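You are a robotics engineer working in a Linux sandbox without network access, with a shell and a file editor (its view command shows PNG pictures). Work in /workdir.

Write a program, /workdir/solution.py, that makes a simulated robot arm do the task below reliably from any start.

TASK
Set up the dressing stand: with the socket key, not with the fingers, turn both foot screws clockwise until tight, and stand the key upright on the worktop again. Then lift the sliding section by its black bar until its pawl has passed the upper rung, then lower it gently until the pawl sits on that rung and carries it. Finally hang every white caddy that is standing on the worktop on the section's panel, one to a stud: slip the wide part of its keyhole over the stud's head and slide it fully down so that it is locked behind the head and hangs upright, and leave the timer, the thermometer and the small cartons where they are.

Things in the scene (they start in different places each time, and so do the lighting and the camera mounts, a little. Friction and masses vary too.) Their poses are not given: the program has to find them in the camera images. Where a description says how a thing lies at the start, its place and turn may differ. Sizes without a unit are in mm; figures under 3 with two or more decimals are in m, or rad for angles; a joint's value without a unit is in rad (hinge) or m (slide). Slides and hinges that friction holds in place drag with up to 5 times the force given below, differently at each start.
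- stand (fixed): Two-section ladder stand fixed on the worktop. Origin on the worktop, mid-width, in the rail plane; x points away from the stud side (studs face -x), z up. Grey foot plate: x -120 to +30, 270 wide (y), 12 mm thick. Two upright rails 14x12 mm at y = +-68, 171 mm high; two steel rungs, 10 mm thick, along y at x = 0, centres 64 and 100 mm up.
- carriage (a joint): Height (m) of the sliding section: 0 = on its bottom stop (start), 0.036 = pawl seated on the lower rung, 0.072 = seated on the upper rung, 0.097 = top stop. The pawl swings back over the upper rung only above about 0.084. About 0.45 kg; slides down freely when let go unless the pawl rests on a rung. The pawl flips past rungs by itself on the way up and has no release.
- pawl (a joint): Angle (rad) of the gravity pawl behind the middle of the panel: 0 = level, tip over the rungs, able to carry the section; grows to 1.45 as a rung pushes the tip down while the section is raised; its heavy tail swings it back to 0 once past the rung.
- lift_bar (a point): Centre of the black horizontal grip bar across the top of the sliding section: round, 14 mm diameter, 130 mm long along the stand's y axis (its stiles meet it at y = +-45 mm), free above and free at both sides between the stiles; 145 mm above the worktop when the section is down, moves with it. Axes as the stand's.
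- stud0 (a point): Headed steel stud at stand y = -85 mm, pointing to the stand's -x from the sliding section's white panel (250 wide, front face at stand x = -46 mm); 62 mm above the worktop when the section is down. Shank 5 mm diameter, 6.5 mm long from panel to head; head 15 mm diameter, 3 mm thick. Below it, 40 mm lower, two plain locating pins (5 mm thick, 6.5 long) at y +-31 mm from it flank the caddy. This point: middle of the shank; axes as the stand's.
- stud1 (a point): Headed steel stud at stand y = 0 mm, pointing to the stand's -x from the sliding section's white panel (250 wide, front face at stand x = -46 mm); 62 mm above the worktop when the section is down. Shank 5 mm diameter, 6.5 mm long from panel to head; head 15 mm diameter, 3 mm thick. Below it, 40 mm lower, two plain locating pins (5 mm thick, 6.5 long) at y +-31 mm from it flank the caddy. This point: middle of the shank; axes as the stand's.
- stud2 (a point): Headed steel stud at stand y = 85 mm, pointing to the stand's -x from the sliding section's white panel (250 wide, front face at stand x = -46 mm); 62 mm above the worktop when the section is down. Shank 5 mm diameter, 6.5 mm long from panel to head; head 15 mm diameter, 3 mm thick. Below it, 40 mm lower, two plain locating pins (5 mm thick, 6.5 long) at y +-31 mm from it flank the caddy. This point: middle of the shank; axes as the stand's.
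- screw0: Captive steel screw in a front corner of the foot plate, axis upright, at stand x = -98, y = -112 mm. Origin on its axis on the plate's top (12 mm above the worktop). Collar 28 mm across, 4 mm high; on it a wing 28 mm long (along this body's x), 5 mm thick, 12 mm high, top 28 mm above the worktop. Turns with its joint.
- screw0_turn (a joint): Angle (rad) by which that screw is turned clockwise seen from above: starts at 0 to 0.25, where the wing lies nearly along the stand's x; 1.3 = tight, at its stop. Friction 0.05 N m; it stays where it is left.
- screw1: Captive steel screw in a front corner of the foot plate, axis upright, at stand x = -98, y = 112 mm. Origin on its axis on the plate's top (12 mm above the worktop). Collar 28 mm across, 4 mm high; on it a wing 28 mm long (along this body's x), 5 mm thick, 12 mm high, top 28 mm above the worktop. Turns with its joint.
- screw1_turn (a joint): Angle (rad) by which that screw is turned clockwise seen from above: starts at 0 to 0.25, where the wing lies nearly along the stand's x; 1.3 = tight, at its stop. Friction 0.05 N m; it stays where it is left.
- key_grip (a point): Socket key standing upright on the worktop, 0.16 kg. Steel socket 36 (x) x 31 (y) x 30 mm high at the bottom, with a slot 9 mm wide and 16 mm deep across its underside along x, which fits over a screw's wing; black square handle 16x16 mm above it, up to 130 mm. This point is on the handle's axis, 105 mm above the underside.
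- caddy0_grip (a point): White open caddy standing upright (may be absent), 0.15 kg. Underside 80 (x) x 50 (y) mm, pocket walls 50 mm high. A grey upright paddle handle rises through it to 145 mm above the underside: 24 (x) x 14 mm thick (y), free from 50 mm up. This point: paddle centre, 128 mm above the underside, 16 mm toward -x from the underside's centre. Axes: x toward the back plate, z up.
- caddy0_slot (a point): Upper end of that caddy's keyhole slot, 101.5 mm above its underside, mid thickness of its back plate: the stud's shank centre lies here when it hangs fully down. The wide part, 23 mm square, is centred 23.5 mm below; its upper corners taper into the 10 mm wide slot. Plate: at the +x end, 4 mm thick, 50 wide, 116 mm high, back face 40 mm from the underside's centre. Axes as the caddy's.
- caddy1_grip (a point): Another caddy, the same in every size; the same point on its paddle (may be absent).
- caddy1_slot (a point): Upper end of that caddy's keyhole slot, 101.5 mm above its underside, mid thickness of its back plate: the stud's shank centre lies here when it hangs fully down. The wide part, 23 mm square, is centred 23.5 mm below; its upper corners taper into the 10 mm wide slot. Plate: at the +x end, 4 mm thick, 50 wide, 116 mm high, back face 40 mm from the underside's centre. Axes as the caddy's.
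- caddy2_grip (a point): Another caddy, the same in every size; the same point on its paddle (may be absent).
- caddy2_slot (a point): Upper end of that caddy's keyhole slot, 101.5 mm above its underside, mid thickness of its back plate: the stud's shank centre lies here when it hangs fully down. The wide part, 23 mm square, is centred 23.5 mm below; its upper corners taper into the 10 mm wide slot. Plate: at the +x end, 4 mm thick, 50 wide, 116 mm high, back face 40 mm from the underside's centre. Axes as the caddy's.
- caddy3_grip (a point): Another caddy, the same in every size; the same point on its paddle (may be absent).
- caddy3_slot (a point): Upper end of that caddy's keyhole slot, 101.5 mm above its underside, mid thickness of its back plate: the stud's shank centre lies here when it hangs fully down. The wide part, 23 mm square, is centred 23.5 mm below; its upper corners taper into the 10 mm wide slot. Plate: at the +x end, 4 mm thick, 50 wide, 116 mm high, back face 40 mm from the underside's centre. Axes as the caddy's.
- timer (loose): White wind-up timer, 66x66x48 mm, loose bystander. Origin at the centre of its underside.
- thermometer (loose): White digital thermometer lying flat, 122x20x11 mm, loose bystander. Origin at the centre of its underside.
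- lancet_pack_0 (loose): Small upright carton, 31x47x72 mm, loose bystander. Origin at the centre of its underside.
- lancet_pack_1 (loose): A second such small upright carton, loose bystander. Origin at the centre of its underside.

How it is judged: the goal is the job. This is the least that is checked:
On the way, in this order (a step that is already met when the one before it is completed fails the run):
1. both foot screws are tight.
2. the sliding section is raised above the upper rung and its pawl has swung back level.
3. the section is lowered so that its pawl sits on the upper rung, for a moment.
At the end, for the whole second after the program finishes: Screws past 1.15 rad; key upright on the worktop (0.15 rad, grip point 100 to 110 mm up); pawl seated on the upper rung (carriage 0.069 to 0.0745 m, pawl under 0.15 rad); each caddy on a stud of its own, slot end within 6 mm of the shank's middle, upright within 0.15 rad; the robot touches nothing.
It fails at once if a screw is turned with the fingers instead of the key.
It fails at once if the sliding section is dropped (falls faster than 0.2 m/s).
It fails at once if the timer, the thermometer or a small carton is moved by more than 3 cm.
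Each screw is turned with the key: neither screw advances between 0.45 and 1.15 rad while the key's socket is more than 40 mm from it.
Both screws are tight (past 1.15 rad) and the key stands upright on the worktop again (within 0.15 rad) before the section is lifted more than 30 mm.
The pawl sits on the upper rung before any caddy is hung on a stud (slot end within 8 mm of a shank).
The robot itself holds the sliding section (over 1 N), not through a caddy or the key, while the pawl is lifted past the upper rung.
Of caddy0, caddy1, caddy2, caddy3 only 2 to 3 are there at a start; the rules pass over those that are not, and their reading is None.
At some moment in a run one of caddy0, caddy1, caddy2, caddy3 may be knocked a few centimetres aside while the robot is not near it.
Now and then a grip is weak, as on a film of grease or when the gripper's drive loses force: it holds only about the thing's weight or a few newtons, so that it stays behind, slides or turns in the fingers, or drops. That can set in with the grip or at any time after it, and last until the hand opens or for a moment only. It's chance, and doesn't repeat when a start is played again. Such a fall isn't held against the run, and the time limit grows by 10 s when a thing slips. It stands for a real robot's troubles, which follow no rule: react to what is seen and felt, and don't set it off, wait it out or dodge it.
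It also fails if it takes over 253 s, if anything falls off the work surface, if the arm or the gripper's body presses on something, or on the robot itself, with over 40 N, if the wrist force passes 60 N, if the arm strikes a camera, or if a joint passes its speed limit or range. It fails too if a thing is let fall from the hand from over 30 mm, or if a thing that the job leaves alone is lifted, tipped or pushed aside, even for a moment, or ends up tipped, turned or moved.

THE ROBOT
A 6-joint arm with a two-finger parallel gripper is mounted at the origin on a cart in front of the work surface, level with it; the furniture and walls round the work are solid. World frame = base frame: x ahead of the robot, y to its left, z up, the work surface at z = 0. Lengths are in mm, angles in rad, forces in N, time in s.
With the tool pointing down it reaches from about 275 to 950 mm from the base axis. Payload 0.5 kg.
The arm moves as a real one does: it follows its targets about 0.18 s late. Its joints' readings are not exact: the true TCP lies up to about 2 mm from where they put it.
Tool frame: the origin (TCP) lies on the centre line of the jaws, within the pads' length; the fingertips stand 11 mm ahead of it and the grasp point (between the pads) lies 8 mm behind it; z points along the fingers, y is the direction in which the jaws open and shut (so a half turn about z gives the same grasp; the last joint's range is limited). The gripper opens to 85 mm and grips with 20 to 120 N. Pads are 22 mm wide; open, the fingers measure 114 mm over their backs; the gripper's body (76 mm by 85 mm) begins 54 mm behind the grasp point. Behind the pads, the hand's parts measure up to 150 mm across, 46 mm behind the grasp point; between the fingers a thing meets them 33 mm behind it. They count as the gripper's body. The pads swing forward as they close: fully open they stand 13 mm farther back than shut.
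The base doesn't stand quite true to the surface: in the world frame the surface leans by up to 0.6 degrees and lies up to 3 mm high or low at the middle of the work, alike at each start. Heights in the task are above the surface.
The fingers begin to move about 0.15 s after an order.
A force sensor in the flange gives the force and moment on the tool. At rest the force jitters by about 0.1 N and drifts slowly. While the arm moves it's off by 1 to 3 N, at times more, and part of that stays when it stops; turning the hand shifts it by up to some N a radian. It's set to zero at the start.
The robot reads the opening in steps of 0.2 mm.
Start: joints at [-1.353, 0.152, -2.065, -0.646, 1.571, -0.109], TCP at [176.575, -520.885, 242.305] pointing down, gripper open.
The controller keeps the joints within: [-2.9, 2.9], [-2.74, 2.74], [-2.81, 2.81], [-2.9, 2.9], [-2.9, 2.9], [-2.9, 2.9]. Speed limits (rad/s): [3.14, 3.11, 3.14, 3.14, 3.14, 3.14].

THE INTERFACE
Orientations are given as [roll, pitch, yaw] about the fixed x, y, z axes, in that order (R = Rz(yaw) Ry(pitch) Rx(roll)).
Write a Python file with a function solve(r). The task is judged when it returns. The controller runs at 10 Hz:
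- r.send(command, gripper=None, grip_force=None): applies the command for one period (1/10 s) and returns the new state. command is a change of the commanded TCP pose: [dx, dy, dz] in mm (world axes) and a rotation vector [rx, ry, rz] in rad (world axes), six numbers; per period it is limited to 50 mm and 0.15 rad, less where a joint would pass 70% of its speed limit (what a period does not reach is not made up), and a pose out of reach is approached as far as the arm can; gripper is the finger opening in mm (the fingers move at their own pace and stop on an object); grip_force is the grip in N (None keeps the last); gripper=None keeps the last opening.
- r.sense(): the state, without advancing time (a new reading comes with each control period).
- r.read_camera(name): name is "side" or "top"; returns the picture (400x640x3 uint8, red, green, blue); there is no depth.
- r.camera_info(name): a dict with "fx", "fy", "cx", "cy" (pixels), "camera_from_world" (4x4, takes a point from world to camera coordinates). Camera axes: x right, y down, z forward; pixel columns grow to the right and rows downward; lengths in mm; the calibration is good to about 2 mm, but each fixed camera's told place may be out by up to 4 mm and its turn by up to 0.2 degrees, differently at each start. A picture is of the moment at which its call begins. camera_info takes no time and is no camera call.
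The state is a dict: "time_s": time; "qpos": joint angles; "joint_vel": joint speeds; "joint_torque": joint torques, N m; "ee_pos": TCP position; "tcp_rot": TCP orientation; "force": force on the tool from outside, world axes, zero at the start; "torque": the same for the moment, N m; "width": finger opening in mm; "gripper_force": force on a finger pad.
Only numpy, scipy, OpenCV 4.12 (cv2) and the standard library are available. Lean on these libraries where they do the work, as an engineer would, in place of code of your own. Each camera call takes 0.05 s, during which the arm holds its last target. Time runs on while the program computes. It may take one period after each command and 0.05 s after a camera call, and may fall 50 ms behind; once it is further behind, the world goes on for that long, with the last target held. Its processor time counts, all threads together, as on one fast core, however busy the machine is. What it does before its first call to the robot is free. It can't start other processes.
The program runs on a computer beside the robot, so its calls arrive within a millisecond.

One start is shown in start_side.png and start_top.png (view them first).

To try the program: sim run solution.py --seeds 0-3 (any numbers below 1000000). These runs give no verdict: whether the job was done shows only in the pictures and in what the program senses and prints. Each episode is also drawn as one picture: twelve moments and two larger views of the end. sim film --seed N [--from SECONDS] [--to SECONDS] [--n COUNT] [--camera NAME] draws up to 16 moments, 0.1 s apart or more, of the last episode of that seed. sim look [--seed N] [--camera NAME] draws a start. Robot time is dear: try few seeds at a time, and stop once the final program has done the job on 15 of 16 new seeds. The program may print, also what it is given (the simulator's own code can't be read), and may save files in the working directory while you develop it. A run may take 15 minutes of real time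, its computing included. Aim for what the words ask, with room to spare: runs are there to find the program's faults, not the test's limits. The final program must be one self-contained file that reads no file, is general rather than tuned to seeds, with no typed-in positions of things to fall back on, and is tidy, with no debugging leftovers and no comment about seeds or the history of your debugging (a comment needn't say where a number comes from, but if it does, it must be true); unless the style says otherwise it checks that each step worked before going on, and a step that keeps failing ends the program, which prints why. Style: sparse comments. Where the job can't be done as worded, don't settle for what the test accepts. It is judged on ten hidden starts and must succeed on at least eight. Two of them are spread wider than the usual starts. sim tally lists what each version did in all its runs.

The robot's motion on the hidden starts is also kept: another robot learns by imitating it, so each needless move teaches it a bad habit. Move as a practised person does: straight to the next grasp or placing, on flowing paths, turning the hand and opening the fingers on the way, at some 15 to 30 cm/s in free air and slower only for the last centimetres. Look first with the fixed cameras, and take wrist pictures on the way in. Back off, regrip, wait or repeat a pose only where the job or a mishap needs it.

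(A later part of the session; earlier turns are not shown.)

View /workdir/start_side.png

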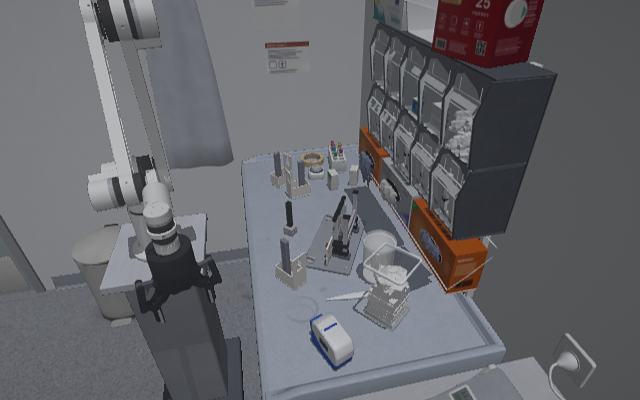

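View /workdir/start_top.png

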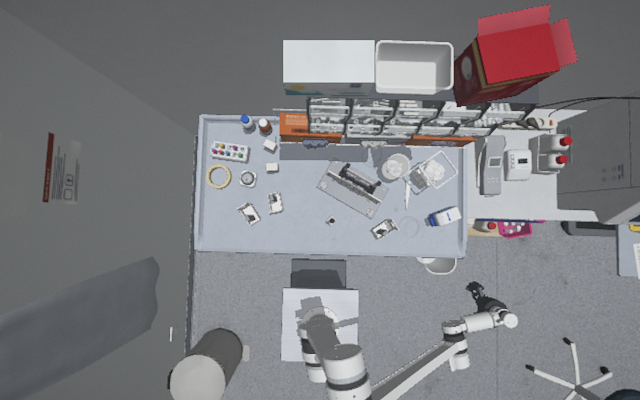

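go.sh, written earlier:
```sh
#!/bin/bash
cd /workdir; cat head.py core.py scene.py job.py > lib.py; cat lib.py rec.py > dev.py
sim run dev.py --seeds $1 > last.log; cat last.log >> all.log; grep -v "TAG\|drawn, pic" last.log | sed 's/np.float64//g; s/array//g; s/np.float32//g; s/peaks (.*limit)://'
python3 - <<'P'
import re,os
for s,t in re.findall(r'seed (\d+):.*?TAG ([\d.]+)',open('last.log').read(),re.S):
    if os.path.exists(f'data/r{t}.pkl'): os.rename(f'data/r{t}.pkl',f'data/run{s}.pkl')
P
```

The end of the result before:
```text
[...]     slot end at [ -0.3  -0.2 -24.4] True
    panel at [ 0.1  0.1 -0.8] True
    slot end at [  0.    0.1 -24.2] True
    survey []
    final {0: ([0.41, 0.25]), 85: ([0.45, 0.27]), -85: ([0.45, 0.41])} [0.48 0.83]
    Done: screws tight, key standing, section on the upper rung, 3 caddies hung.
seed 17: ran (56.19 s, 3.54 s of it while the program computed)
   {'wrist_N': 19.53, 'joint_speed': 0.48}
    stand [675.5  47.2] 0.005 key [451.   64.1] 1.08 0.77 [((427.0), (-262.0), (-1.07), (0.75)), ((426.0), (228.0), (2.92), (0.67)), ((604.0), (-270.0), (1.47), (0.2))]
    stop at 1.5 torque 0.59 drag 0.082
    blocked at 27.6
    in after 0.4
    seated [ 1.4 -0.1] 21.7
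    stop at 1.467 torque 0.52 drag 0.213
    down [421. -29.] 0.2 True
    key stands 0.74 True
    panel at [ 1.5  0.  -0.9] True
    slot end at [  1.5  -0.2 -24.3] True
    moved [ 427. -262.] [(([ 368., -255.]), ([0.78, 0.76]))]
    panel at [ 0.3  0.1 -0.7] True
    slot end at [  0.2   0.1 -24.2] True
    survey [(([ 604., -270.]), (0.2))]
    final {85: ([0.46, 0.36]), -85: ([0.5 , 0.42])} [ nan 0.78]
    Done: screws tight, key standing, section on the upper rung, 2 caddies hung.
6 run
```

```bash
cd /workdir; wc -l head.py core.py scene.py job.py; cat head.py core.py scene.py
```

```bash
cd /workdir; cat job.py; cat go.sh rec.py plog.py
```

```text
   39 head.py
  352 core.py
  361 scene.py
  554 job.py
 1306 total
"""Dressing stand: tighten the foot screws, raise the section, hang the caddies.

Things are found by drawing their models into the two fixed cameras' pictures. All poses are
in the worktop's frame as the top camera sees it; the arm is tied to that frame by finding
its own hand in the top picture.
"""
import copy
import itertools

import cv2
import numpy as np
from scipy.ndimage import gaussian_filter1d
from scipy.spatial.transform import Rotation

cv2.setNumThreads(1)

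# The worktop in the base frame: its lean was measured by touch, its height with the cameras.
WORKTOP = np.eye(4)
WORKTOP[:3, :3] = Rotation.from_rotvec([0.0077, 0.0062, 0]).as_matrix()
WORKTOP[2, 3] = 2.1

REACH = (298, 760, -520, 520)
SCREWS = [(-98, -112), (-98, 112)]
STUDS = [-85, 0, 85]
BAR_X, BAR_Z, PANEL_X, STUD_Z, SEAT = -35.5, 145, -46, 62, 72
PADDLE_X, SLOT_Z, SLOT_TRAVEL = -16, 101.5, 24
TIGHT, PLAY = 1.3, 0.145
KEY_TCP, CADDY_TCP, BAR_TCP = 97, 118, BAR_Z - 12
KEY_CARRY, CADDY_CARRY = 42, 62


class Mishap(Exception):
    """A step went wrong and may be tried again."""


class Stuck(Exception):
    """The job cannot go on."""


# ---------------------------------------------------------------- geometry

def pose(x=0.0, y=0.0, z=0.0, yaw=0.0):
    c, s = np.cos(yaw), np.sin(yaw)
    return np.array([[c, -s, 0, x], [s, c, 0, y], [0, 0, 1, z], [0, 0, 0, 1.0]])


def at(T, *p):
    return T[:3, :3] @ np.array(p, float) + T[:3, 3]


def heading(T):
    return np.arctan2(T[1, 0], T[0, 0])


def wrap(a, period=2 * np.pi):
    return (a + period / 2) % period - period / 2


def nudged(T, d):
    """T shifted by d[:3] and turned about its own origin by the rotation vector d[3:]."""
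    out = T.copy()
    out[:3, :3] = cv2.Rodrigues(np.array(d[3:], float))[0] @ T[:3, :3]
    out[:3, 3] += d[:3]
    return out

# ---------------------------------------------------------------- models

# Rough brightness of a material's top and side faces, relative to the worktop.
SHADES = dict(white=(1.2, 0.85), paddle=(0.62, 0.45), black=(0.25, 0.16), steel=(1.12, 0.72),
              plate=(0.92, 0.55), rail=(0.9, 0.72), stud=(0.5, 0.4))


SQUARE = np.array([[1, 1], [-1, 1], [-1, -1], [1, -1]])
ROUND = 1.02 * np.array([[np.cos(a), np.sin(a)] for a in (np.arange(12) + 0.5) * np.pi / 6])


def bevelled(k):
    return np.array([[1, k], [k, 1], [-k, 1], [-1, k], [-1, -k], [-k, -1], [k, -1], [1, -k]])


class Model:
    """Prisms (material, x range, y range, z range[, axis, section]), drawn at `scale` samples a pixel."""

    def __init__(self, parts, scale=4):
        self.scale = scale
        self.lo = np.array([[min(r) for r in p[1:4]] for p in parts], float)
        self.hi = np.array([[max(r) for r in p[1:4]] for p in parts], float)
        faces, normals, owner, labels = [], [], [], []
        for i, part in enumerate(parts):
            axis, ring = part[4:] or (2, SQUARE)
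            half, mid = (self.hi[i] - self.lo[i]) / 2, (self.hi[i] + self.lo[i]) / 2
            ends = [np.insert(ring, axis, e, axis=1) for e in (-1, 1)]
            sides = [np.array([ends[0][k - 1], ends[0][k], ends[1][k], ends[1][k - 1]])
                     for k in range(len(ring))]
            for unit in ends + sides:
                n = unit.mean(0)
                k = np.argmax(np.abs(n) + [0, 0.01, 0.02])
                faces.append(mid + half * unit)
                normals.append(n)
                owner.append(i)
                labels.append((part[0], k, np.sign(n[k])))
        self.kinds = sorted(set(labels))
        self.label = np.array([self.kinds.index(l) + 1 for l in labels])
        self.normals, self.owner = np.array(normals), np.array(owner)
        self.vertices = np.vstack(faces)
        self.ends = np.cumsum([0] + [len(f) for f in faces])
        self.offsets = np.sum(self.normals * self.vertices[self.ends[:-1]], 1)
        self.apart = self.hi[:, None] <= self.lo[None] + 1e-6

    def shades(self, T):
        return np.array([1.0] + [SHADES[m][0] if T[2, k] * s > 0.7 else SHADES[m][1] * (0.95 + 0.1 * k) for m, k, s in self.kinds])

    def visible(self, eye):
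        """The faces turned to the eye, back to front."""
        lo, hi = self.lo - eye, self.hi - eye
        hides = self.apart.any(2) | self.apart.any(2).T
        hides &= ~(self.apart & (hi <= 0)[:, None]).any(2)
        hides &= ~(self.apart & (lo >= 0)[None]).any(2).T
        for u, v in ((0, 1), (1, 2), (2, 0)):
            corners = np.array([a[:, u] + 1j * b[:, v] for a in (lo, hi) for b in (lo, hi)])
            angles = np.angle(corners / corners.mean())
            first, last = angles.min(0), angles.max(0)
            wide = last - first > 3
            overlap = (first[:, None] < last - 1e-5) | wide | wide[:, None]
            hides &= overlap & overlap.T
        rank = np.zeros(len(hides), int)
        for _ in range(12):
            rank = (hides * (rank + 1)).max(1)
        faces = np.flatnonzero(self.normals @ eye > self.offsets)
        return faces[np.argsort(rank[self.owner[faces]], kind="stable")]


def both(material, x, y, z, *axis):
    return [(material, x, (s * y[0], s * y[1]), z, *axis) for s in (-1, 1)]


def around(c, half):
    return (c - half, c + half)


def stand_model(height):
    frame = ([("plate", (-120, 30), (-135, 135), (0, 12)),
              ("steel", (-5, 5), (-58, 58), (59, 69), 1, ROUND),
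              ("steel", (-5, 5), (-58, 58), (95, 105), 1, ROUND),
              ("stud", (-7, 7), (-55, 55), (12, 20))]
             + both("rail", (-7, 7), (62, 74), (22, 23 + height))
             + both("rail", (-7, 7), (62, 74), (38 + height, 55 + height))
             + both("rail", (-7, 7), (62, 74), (66 + height, 166))
             + both("stud", (-17, 17), (55, 81), (12, 22))
             + both("black", (-8, 8), (61, 75), (166, 171))
             + both("steel", around(-98, 14), around(112, 14), (12, 16), 2, ROUND)
             + both("steel", around(-98, 14), around(112, 2.5), (16, 28)))
    section = ([("white", (PANEL_X, -40.5), (-125, 125), (12, 80)),
                ("black", around(BAR_X, 7), (-65, 65), around(BAR_Z, 7), 1, ROUND),
                ("steel", (-20, -5), (-10, 10), (29, 37)),
                ("black", (-40.5, -37), (-41, 41), (12, 61))]
               + both("black", (-40.5, 10), (58, 78), (23, 38))
               + both("black", (-40.5, 10), (58, 78), (55, 66))
               + both("rail", (-40.5, -29.5), (41, 49), (12, 138))
               + [("stud", (-55.5, -52.5), around(y, 7.5), around(STUD_Z, 7.5), 0, ROUND) for y in STUDS])
    return Model(frame + [(*p[:3], np.add(p[3], height), *p[4:]) for p in section])


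STANDS = {height: stand_model(height) for height in (0, SEAT // 2, SEAT)}
STAND = STANDS[0]
KEY = Model([("black", (-7.8, 7.8), (-7.8, 7.8), (30, 129), 2, bevelled(0.7)),
             ("steel", (-17.7, 17.7), (-15.2, 15.2), (16, 30))]
            + both("steel", (-17.7, 17.7), (4.5, 15.2), (0, 16)), scale=8)
CADDY = Model([("paddle", (-28, -4), (-7, 7), (4, 145)),
               ("white", (-37, 36), (-22, 22), (0, 4)),
               ("white", (-40, -37), (-22, 22), (0, 50)),
               ("white", (36, 40), (-25, 25), (0, 66.5)),
               ("white", (36, 40), (-25, 25), (104, 116))]
              + both("white", (-40, 36), (22, 25), (0, 50))
              + both("white", (36, 40), (11.5, 25), (66.5, 92))
              + both("white", (36, 40), (5, 25), (92, 104)))
TIMER = Model([("white", (-33, 33), (-33, 33), (0, 30), 2, bevelled(0.7)),
               ("stud", (-27, 27), (-27, 27), (30, 34), 2, ROUND),
               ("rail", (-22, 22), (-22, 22), (34, 48), 2, ROUND)])
CARTON = Model([("white", (-15.5, 15.5), (-23.5, 23.5), (0, 72))])
HAND = Model([("black", (-37, 37), (-37, 37), (120, 163), 2, ROUND),
              ("white", (-20.5, 20.5), (-20.5, 20.5), (163, 240), 2, ROUND)]
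             + both("stud", (-12.5, 12.5), (30, 68), (55, 75)))
WRIST_LINK = np.array(list(itertools.product((-150, -10), (-28, 28), (190, 245))), float)

# ---------------------------------------------------------------- vision

BLUR = 0.5


class Camera:
    def __init__(self, info):
        self.M = np.array(info["camera_from_world"], float) @ WORKTOP
        self.f = np.array([info["fx"], info["fy"]])
        self.c = np.array([info["cx"], info["cy"]])

    def eye(self):
        return -self.M[:3, :3].T @ self.M[:3, 3]

    def project(self, points, T=np.eye(4)):
        M = self.M @ T
        q = points @ M[:3, :3].T + M[:3, 3]
        return q[..., :2] / q[..., 2:] * self.f + self.c

    def aim(self, seen, true):
        """Correct the calibration so that what was seen at one point comes out at the other."""
        a, b = (at(self.M, *p) for p in (seen, true))
        turn = np.cross(b / np.linalg.norm(b), a / np.linalg.norm(a))
        self.M[:3] = cv2.Rodrigues(turn)[0] @ self.M[:3]

    def window(self, model, T, margin):
        uv = self.project(model.vertices, T)
        lo = np.clip(np.floor(uv.min(0)) - margin, 0, (630, 390))
        hi = np.clip(np.ceil(uv.max(0)) + margin + 1, lo + 4, (640, 400))
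        return lo.astype(int), hi.astype(int)

    def faces(self, model, T):
        return model.visible(T[:3, :3].T @ (self.eye() - T[:3, 3]))

    def draw(self, model, T, window, scale, faces=None):
        lo, hi = window
        uv = (self.project(model.vertices, T) - lo + 0.5) * scale - 0.5
        uv = np.rint(uv * 16).astype(np.int32)
        labels = np.zeros(((hi - lo) * scale)[::-1], np.uint8)
        ends, label = model.ends.tolist(), model.label.tolist()
        for f in (self.faces(model, T) if faces is None else faces).tolist():
            cv2.fillConvexPoly(labels, uv[ends[f]:ends[f + 1]], label[f], 8, 4)
        return labels


def cut(image, window):
    lo, hi = window
    return image[lo[1]:hi[1], lo[0]:hi[0]]


def shrink(image, scale):
    small = cv2.resize(image, None, fx=1 / scale, fy=1 / scale, interpolation=cv2.INTER_AREA)
    return cv2.GaussianBlur(small, (3, 3), BLUR)


def detail(grey):
    """Fine light and dark marks, without the broad shading."""
    root = np.sqrt(grey)
    return cv2.GaussianBlur(root, (0, 0), 0.7) - cv2.GaussianBlur(root, (0, 0), 2.5)


def edges(image):
    """Edge directions as doubled angles, nearly the same for weak and strong edges."""
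    gx, gy = (cv2.Scharr(image, -1, *d, scale=1 / 32).reshape(*image.shape[:2], -1) for d in ((1, 0), (0, 1)))
    xx, yy, xy = (gx * gx).mean(2), (gy * gy).mean(2), (gx * gy).mean(2)
    field = np.dstack([xx - yy, 2 * xy]) / (xx + yy + 0.03 ** 2)[..., None]
    return cv2.GaussianBlur(field, (0, 0), 0.6)


class View:
    """A picture, less what is hidden behind the limbs (end, end, radius) of the arm."""

    def __init__(self, camera, image, limbs=()):
        self.camera, self.image = camera, cv2.GaussianBlur(image.astype(np.float32), (3, 3), BLUR)
        self.grey = cv2.cvtColor(self.image, cv2.COLOR_RGB2GRAY)
        self.cache = {}
        self.usable = np.ones(image.shape[:2], np.float32)
        for a, b, radius in limbs:
            ends = np.rint(camera.project(np.array([a, b]))).astype(int).tolist()
            cv2.line(self.usable, *ends, 0, int(2 * radius * camera.f[0] / at(camera.M, *b)[2]))
        u, v = camera.project(np.array([450.0, 0, 0])).astype(int)
        self.level = float(np.median(self.grey[v - 40:v + 40, u - 40:u + 40]))

    def ignore(self, points, T):
        outline = cv2.convexHull(np.rint(self.camera.project(points, T)).astype(np.int32))
        cv2.fillConvexPoly(self.usable, outline, 0)

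    def shows(self, model, T):
        window = self.camera.window(model, T, 1)
        covered = self.camera.draw(model, T, window, 1) > 0
        return covered.any() and cut(self.usable, window)[covered].mean() > 0.7

    def without(self, things):
        """This view with the things' own marks rubbed out, so that they support nothing else."""
        other = copy.copy(self)
        other.cache = {f: self.features(f).copy() for f in (detail, edges)}
        for thing in things:
            window = self.camera.window(thing.model, thing.T, 3)
            covered = cv2.dilate(self.camera.draw(thing.model, thing.T, window, 1), np.ones((5, 5))) > 0
            for marks in other.cache.values():
                cut(marks, window)[covered] = 1e-4
        return other

    def features(self, feature):
        if feature not in self.cache:
            marks = feature((self.grey if feature is detail else self.image) / self.level)
            marks[self.usable == 0] = 1e-4
            self.cache[feature] = marks
        return self.cache[feature]

    def match(self, model, T, places, feature):
        """Correlation of the model's picture, drawn at T, with the image at each of the places."""
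        cam = self.camera
        lo, hi = window = cam.window(model, T, 3)
        labels = cam.draw(model, T, window, 2)
        template = feature(shrink(model.shades(T).astype(np.float32)[labels], 2))
        mid = at(T, *(model.lo.min(0) + model.hi.max(0)) / 2)
        corners = cam.project(places - T[:3, 3] + mid) - cam.project(mid) + lo
        corners = np.clip(corners.reshape(-1, 2), 0, (639, 399) - (hi - lo)).astype(np.float32)
        first = np.floor(corners.min(0)).astype(int)
        last = np.ceil(corners.max(0)).astype(int) + hi - lo
        patch = cut(self.features(feature), (first, last))
        score = cv2.matchTemplate(patch, template, cv2.TM_CCORR_NORMED)
        grid = (corners - first).astype(np.float32).reshape(*places.shape[:2], 2)
        return cv2.remap(score, grid, None, cv2.INTER_LINEAR, borderMode=cv2.BORDER_REPLICATE)


def search(views, model, rests, box, step=4.0, tile=40, features=(detail,)):
    """Best correlation, and the resting pose that gives it, at each point of a grid over the box."""
    xs, ys = np.arange(box[0], box[1], step), np.arange(box[2], box[3], step)
    grid = np.dstack(np.meshgrid(xs, ys, indexing="ij"))
    scores = np.zeros((len(rests), len(xs), len(ys)), np.float32)
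    for i in np.array_split(np.arange(len(xs)), -(-len(xs) // tile)):
        for j in np.array_split(np.arange(len(ys)), -(-len(ys) // tile)):
            cell = np.s_[i[0]:i[-1] + 1, j[0]:j[-1] + 1]
            places = np.insert(grid[cell], 2, 0.0, axis=2)
            centre = pose(*places.mean((0, 1)))
            for k, rest in enumerate(rests):
                for view, feature in itertools.product(views, features):
                    scores[k][cell] += view.match(model, centre @ rest, places + rest[:3, 3], feature)
    return grid, scores / (len(views) * len(features))


def peaks(grid, scores, rests, count, spacing):
    best, found = scores.max(0), []
    for _ in range(count):
        i = np.unravel_index(np.argmax(best), best.shape)
        found.append((float(best[i]), pose(*grid[i]) @ rests[np.argmax(scores[:, i[0], i[1]])]))
        best[np.linalg.norm(grid - grid[i], axis=2) < spacing] = -1
    return found


def compare(view, model, T, moves, debug=None):
< truncated lines 344-440 >
...eading(T))], near(T[:2, 3], 26))[1]
    aside = refine([side], STAND, aside, flat_moves(0.012), 10)[0]
    side.camera.aim(at(aside, -40, 0, 50), at(T, -40, 0, 50))
    return refine([top, side], STAND, T, flat_moves(0.012), 3)[0]


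def socket_outline(view, T, yaws):
    """For each yaw of the key, how well the picture's edges run along its socket's edges."""
    cam = view.camera
    lo = np.floor(cam.project(at(T, 0, 0, 15))).astype(int) - 14
    patch = cv2.resize(cut(view.image, (lo, lo + 29)) / view.level, None, fx=4, fy=4, interpolation=cv2.INTER_CUBIC)
    field = edges(4 * np.dstack([patch.mean(2), 1.5 * (patch[..., 0] - patch[..., 2])])) @ [1, 1j]
    corners, scores = SQUARE * KEY.hi[1, :2], []
    shifts = np.add.outer([-1, 0, 1], [-1j, 0, 1j]).reshape(-1, 1, 1)
    for yaw in yaws:
        P = pose(*T[:3, 3], yaw)
        eye = at(np.linalg.inv(P), *cam.eye())
        pairs = list(zip(np.roll(corners, 1, 0), corners))
        lines = [([*a, 30], [*b, 30]) for a, b in pairs]
        if np.hypot(*eye[:2]) > eye[2]:
            lines += [([*a, 0], [*b, 0]) for a, b in pairs if (a + b) @ eye[:2] > 0]
            across = corners @ [-eye[1], eye[0]]
            lines += [([*corners[i], 0], [*corners[i], 30]) for i in (across.argmin(), across.argmax())]
        ends = (cam.project(np.array(lines), P) - lo + 0.5) @ [4, 4j]
        d = ends[:, 1:] - ends[:, :1]
        points = ends[:, :1] + d * np.linspace(0.15, 0.85, 8) + shifts
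        along = -(field[points.imag.astype(int), points.real.astype(int)] * np.conj(d) ** 2 / np.abs(d)).real
        scores.append(along.mean(2).sum(1).max() / np.abs(d).sum())
    return np.array(scores)


def slot_evidence(view, T):
    """Positive if the key's slot seems to run along T's x axis, negative if across it."""
    if not view.shows(KEY, T @ pose(z=-30)):
        return 0
    along, across = (compare(view, KEY, T @ turn, []) for turn in turned(2, np.pi))
    return np.clip(across[0] / max(1, across[1]) - along[0] / max(1, along[1]), -0.12, 0.12)


def find_key(views, box, level=0):
    """The upright key, and the evidence for the direction given to its slot."""
    rests = turned(4, np.pi / 2, level=level)
    rough = peaks(*search(views, KEY, rests, box, 3.0, 50), rests, 4, 40)
    fine = [best_match(views, KEY, turned(12, np.pi, level=level), near(T[:2, 3], 4))[1] for _, T in rough]
    T = max((Thing(KEY, T, views) for T in fine), key=lambda key: key.score).T
    T = refine(views, KEY, T, flat_moves(0)[:2])[0]
    yaws = np.arange(90) * np.pi / 90
    seen = [refine([view], KEY, T, flat_moves(0)[:2])[0] for view in views]
    scores = sum(w * socket_outline(view, P, yaws) for w, view, P in zip((1, 0.7), views, seen))
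    best = np.argmax(gaussian_filter1d(scores + 0.7 * np.roll(scores, 45), 1.5, mode="wrap"))
    evidence = 0.3 * (scores[best] - scores[best - 45]) + 0.6 * sum(
        slot_evidence(view, pose(*P[:3, 3], yaws[best])) for view, P in zip(views, seen))
    return Thing(KEY, pose(*T[:3, 3], yaws[best] + np.pi / 2 * (evidence < 0)), views), abs(evidence)


def find_caddies(views, box, known, taken, count, level=0):
    """The likeliest caddies standing in the box, other than the known things and off the taken ground."""
    views, rests = [view.without(known) for view in views], turned(12, pivot=PADDLE_X, level=level)
    grid, scores = search(views, CADDY, rests, box)
    scores[:, clearance(grid, taken + [footprint(thing) for thing in known]) < 18] = 0
    rough = peaks(grid, scores, rests, 2 * count + 1, 45)
    rests = turned(30, pivot=PADDLE_X, level=level)
    fine = [best_match(views, CADDY, rests, near(at(T, PADDLE_X, 0, 0), 8)) for _, T in rough]
    fine.sort(key=lambda match: -match[0])
    things = [Thing(CADDY, refine(views, CADDY, T, flat_moves(0.04))[0], views) for _, T in fine[:count + 1]]
    found = []
    for thing in sorted(things, key=lambda thing: -thing.score):
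        if clearance(thing.T[:2, 3], [footprint(other) for other in found]) > 20:
            found.append(thing)
    return found[:count]


def find_bystanders(views, taken):
    found = []
    for model, rests in ((TIMER, turned(2, np.pi / 2)), (CARTON, turned(6, np.pi))):
        grid, scores = search(views, model, rests, REACH, features=(edges,), tile=70)
        scores[:, clearance(grid, taken + found) < 15] = 0
        likely = peaks(grid, scores, rests, 2 if model is TIMER else 3, 40)
        found += [(T, model.hi[0, :2]) for score, T in likely if score > 0.7 * likely[0][0]]
    return found


def find_slip(view, model, hand, grip, swings):
    """How far a held thing has slid down and swung in the fingers; (0, 0) unless that is plain to see."""
    slides, shifts = np.arange(-2, 36.0), np.arange(-2, 2.1)
    scores = []
    for swing in swings:
        T = nudged(hand, [0, 0, 0, *swing * hand[:3, 1]]) @ grip
        places = T[:3, 3] - slides[:, None, None] * T[:3, 2] + shifts[:, None] * [1, 0, 0]
        scores.append(np.mean([view.match(model, T, places, f) for f in (detail, edges)], 0).max(1))
    scores = np.array(scores)
    i, j = np.unravel_index(np.argmax(scores), scores.shape)
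    gain = scores[i, j] - scores[np.argmin(np.abs(swings)), slides <= 3].max()
    print("in hand", slides[j], round(swings[i], 2), "score %.2f gain %.3f" % (scores[i, j], gain))  # DEV
    return (slides[j], swings[i]) if gain > 0.05 and scores[i, j] + gain > 0.42 else (0, 0)


def find_hand(view, hand, base_angle):
    view.ignore(WRIST_LINK, pose(*hand[:3, 3], base_angle))
    rest = pose(-hand[0, 3], -hand[1, 3]) @ hand
    rough = peaks(*search([view], HAND, [rest], near(hand[:2, 3], 12), 1.5), [rest], 1, 1)[0][1]
    return refine([view], HAND, rough, flat_moves(0)[:2])[0]

# ---------------------------------------------------------------- paths


def footprint(thing):
    return thing.T, (thing.model.hi.max(0) - thing.model.lo.min(0))[:2] / 2


def clearance(points, footprints):
    """Distance from each point to the nearest of the rectangles (pose, half size)."""
    least = np.full(np.shape(points)[:-1], 1e3)
    for T, half in footprints:
        d = np.abs((points - T[:2, 3]) @ T[:2, :2]) - half
        least = np.minimum(least, np.linalg.norm(np.maximum(d, 0), axis=-1) + np.minimum(d.max(-1), 0))
    return least


def route(start, goal, outline, footprints, margin=18):
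    """Quickest way for a held outline between hand poses, by at most one corner; None if blocked."""
    def gaps(poses):
        z = (poses[..., 0] + 1j * poses[..., 1])[..., None] + np.exp(1j * poses[..., 3:4]) * outline
        return clearance(np.stack([z.real, z.imag], -1), footprints).min(-1)

    def free(a, b):
        poses = a[..., None, :] + (b - a)[..., None, :] * np.linspace(0, 1, 14)[:, None]
        need = margin
        for end in (start, goal):
            need = np.minimum(need, gaps(end) - 1 + 0.1 * np.linalg.norm((poses - end)[..., :2], axis=-1))
        return ((gaps(poses) >= need) & (np.abs(wrist_angle(poses, poses[..., 3])) < WRIST + 0.03)).all(-1)

    if free(start, goal):
        return [goal]
    steps = np.arange(-180, 181, 30)
    corners = np.array([[*((start + goal)[:2] / 2 + (dx, dy)), start[2], start[3] + k * (goal - start)[3]]
                        for dx in steps for dy in steps for k in (0, 0.5, 1)])
    corners = corners[(corners[:, 0] > REACH[0] + 12) & (corners[:, 0] < max(start[0], goal[0]) + 20)]
    cost = sum(duration(corners - end, FAST) + np.linalg.norm((corners - end)[:, :2], axis=1) / FAST
               for end in (start, goal))
    for batch in np.array_split(corners[np.argsort(cost)], 8):
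        fine = free(start, batch) & free(batch, goal)
        if fine.any():
            return [batch[np.argmax(fine)], goal]
    return None


def rim(x0, x1, half):
    return np.array([x + 1j * y for x in np.linspace(x0, x1, 4) for y in (-half, 0, half)])

# ---------------------------------------------------------------- arm


FAST, EASY, SLOW, TURN = 270, 110, 9, 1.25
WRIST = 2.85
START = np.array([176.575, -520.885, 242.305])
DOWN = np.diag([1.0, -1, -1])


def duration(change, speed):
    return np.maximum(np.linalg.norm(change[..., :3], axis=-1) / speed, np.abs(change[..., 3]) / TURN)


def wrist_angle(point, yaw):
    """The last joint's angle with the hand pointing down over the point."""
    x, y = point[..., 0], point[..., 1]
    return np.arctan2(y, x) - np.arcsin(60 / np.hypot(x, y)) - yaw


class Arm:
    """Hand poses are (x, y, z, yaw). The aim runs along straight lines and the command is its
    moving average, which rounds the corners and eases every start and stop."""

    SMOOTHING = np.array([1, 2, 3, 2, 1]) / 9

    def __init__(self, r):
        self.r, self.state = r, r.sense()
        self.offset = np.zeros(3)
        self.opening, self.grip, self.holding, self.weak = 85, 80, None, 0
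        self.grips, self.watch = [], None
        yaw = self.state["tcp_rot"][2]
        self.sent = pose(*START, yaw)
        self.forces = [self.force()]
        self.halt(np.append(at(np.linalg.inv(WORKTOP), *START), yaw))

    def hand(self):
        T = pose(*self.state["ee_pos"])
        T[:3, :3] = Rotation.from_euler("xyz", self.state["tcp_rot"]).as_matrix() @ DOWN
        return pose(*self.offset) @ np.linalg.inv(WORKTOP) @ T

    def limbs(self):
        """Rough shape of fingers, hand, wrist and forearm, for telling what they hide."""
        q, hand = self.state["qpos"], self.hand()
        out = pose(yaw=q[0])[:3, 0]
        elbow = 437 * (np.sin(q[1]) * out + [0, 0, np.cos(q[1])]) + [0, 0, 260]
        knee = elbow + 410 * (np.sin(q[1] - q[2]) * out + [0, 0, np.cos(q[1] - q[2])])
        wrist, palm = at(hand, 0, 0, 203), at(hand, 0, 0, 60)
        return [(at(hand, 0, 0, 10), palm, 28), (at(hand, 0, -50, 60), at(hand, 0, 50, 60), 28),
                (at(hand, 0, 0, 85), wrist, 44), (wrist, wrist - 153 * out, 34), (knee, knee, 65), (knee, elbow, 45)]

    def place(self):
        T = self.hand()
        return np.append(T[:3, 3], self.aim[3] + wrap(heading(T) - self.aim[3]))

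    def force(self):
        return np.concatenate([self.state["force"], self.state["torque"]])

    def recent_force(self, count=4):
        return np.median(self.forces[-count:], 0)

    def halt(self, where):
        self.aim = np.array(where, float)
        self.trail = np.tile(self.aim, (len(self.SMOOTHING), 1))

    def recalibrate(self, offset):
        shift = np.append(offset - self.offset, 0)
        self.aim, self.trail, self.offset = self.aim + shift, self.trail + shift, offset

    def command(self):
        return self.SMOOTHING @ self.trail

    def tick(self):
        self.trail = np.vstack([self.trail[1:], self.aim])
        command = self.command()
        angle = wrist_angle(command, command[3])
        command[3] += angle - np.clip(angle, -WRIST - 0.02, WRIST + 0.02)
        target = WORKTOP @ pose(*-self.offset) @ pose(*command)
        turn = Rotation.from_matrix(target[:3, :3] @ self.sent[:3, :3].T).as_rotvec()
        step = np.concatenate([(target - self.sent)[:3, 3], turn])
        # Staying within the controller's limits keeps `sent` equal to its commanded pose.
        step /= max(1, np.linalg.norm(step[:3]) / 30, np.linalg.norm(turn) / 0.135)
        self.state = self.r.send(step.tolist(), self.opening, self.grip)
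        self.sent, self.grips = nudged(self.sent, step), self.grips[-3:] + [self.grip]
        self.forces = self.forces[-11:] + [self.force()]
        self.weak = self.weak + 1 if self.holding and self.state["gripper_force"] < 0.55 * min(self.grips) else 0
        if self.weak in (1, 2, 3): print("  force dip", round(self.state["time_s"], 1), round(self.state["gripper_force"], 1), self.state["width"])  # DEV
        if self.holding and self.state["width"] < 7:
            what, self.holding = self.holding, None
            self.abort(f"the {what} slipped out of the fingers")
        if self.weak == 3:
            self.abort(f"the grip on the {self.holding} went weak")
        if self.watch and self.place()[2] > self.watch[0]:
            check, self.watch = self.watch[1], None
            check()

    def abort(self, why):
        self.watch = None
        self.halt(self.command())
        raise Mishap(why)

    def advance(self, goal, speed):
        """One period towards the goal; True when the aim has got there."""
        periods = max(1, int(np.ceil(duration(goal - self.aim, speed) * 10 - 0.2)))
        self.aim = self.aim + (goal - self.aim) / periods
        self.tick()
        return periods == 1

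    def move(self, goal, speed=FAST, each=None, limit=18):
        """Through free air; an unexpected force stops the hand."""
        rest = self.recent_force(8)
        for count in itertools.count():
            there = self.advance(np.array(goal, float), speed)
            if np.linalg.norm((self.force() - rest)[:3]) > limit:
                self.halt(self.place())
                self.abort("the hand met something on its way")
            if each:
                each(count)
            if there:
                return

    def settle(self, periods=4):
        for _ in range(periods):
            self.tick()

    def feel(self, goal, speed, threshold=3.0, linger=5):
        """Slowly towards the goal. On contact stops there and gives the unloaded force, else None."""
        goal = np.array(goal, float)
        back = (self.aim - goal)[:3] / np.linalg.norm((self.aim - goal)[:3])
        free, left, last = [self.recent_force()], linger + 1, self.place()
        while left:
            left -= self.advance(goal, speed)
            now, rest = self.place(), np.median(free[-6:], 0)
            braking = np.linalg.norm((now - last)[:3]) * 10 > 2 * speed
            if (self.force() - rest)[:3] @ back > threshold + 4 * braking:
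                stop = self.command()
                stop[:3] += back * ((now - stop)[:3] @ back + 0.1)
                self.halt(stop)
                return rest
            free.append(self.force())
            last = now
        return None

    def close(self, what, thickness, rise=0, meanwhile=None):
        self.settle(3)
        self.opening = 0
        self.aim[2] += rise
        self.trail[:, 2] += rise
        for count in range(12):
            before = self.state["width"]
            self.tick()
            if meanwhile and count == 0:
                meanwhile()
            if self.state["width"] < thickness + 8 and before - self.state["width"] < 0.5:
                break
        if not thickness - 4 < self.state["width"] < thickness + 8:
            raise Mishap(f"the fingers closed to {self.state['width']:.0f} mm on the {what}")
        self.holding = what

    def release(self, opening, meanwhile=None):
        self.holding, self.watch, self.opening = None, None, opening
        self.tick()
        if meanwhile:
            meanwhile()
        else:
            self.settle(2)

    def raised(self, height):
        return [*self.aim[:2], max(height, self.aim[2]), self.aim[3]]
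```

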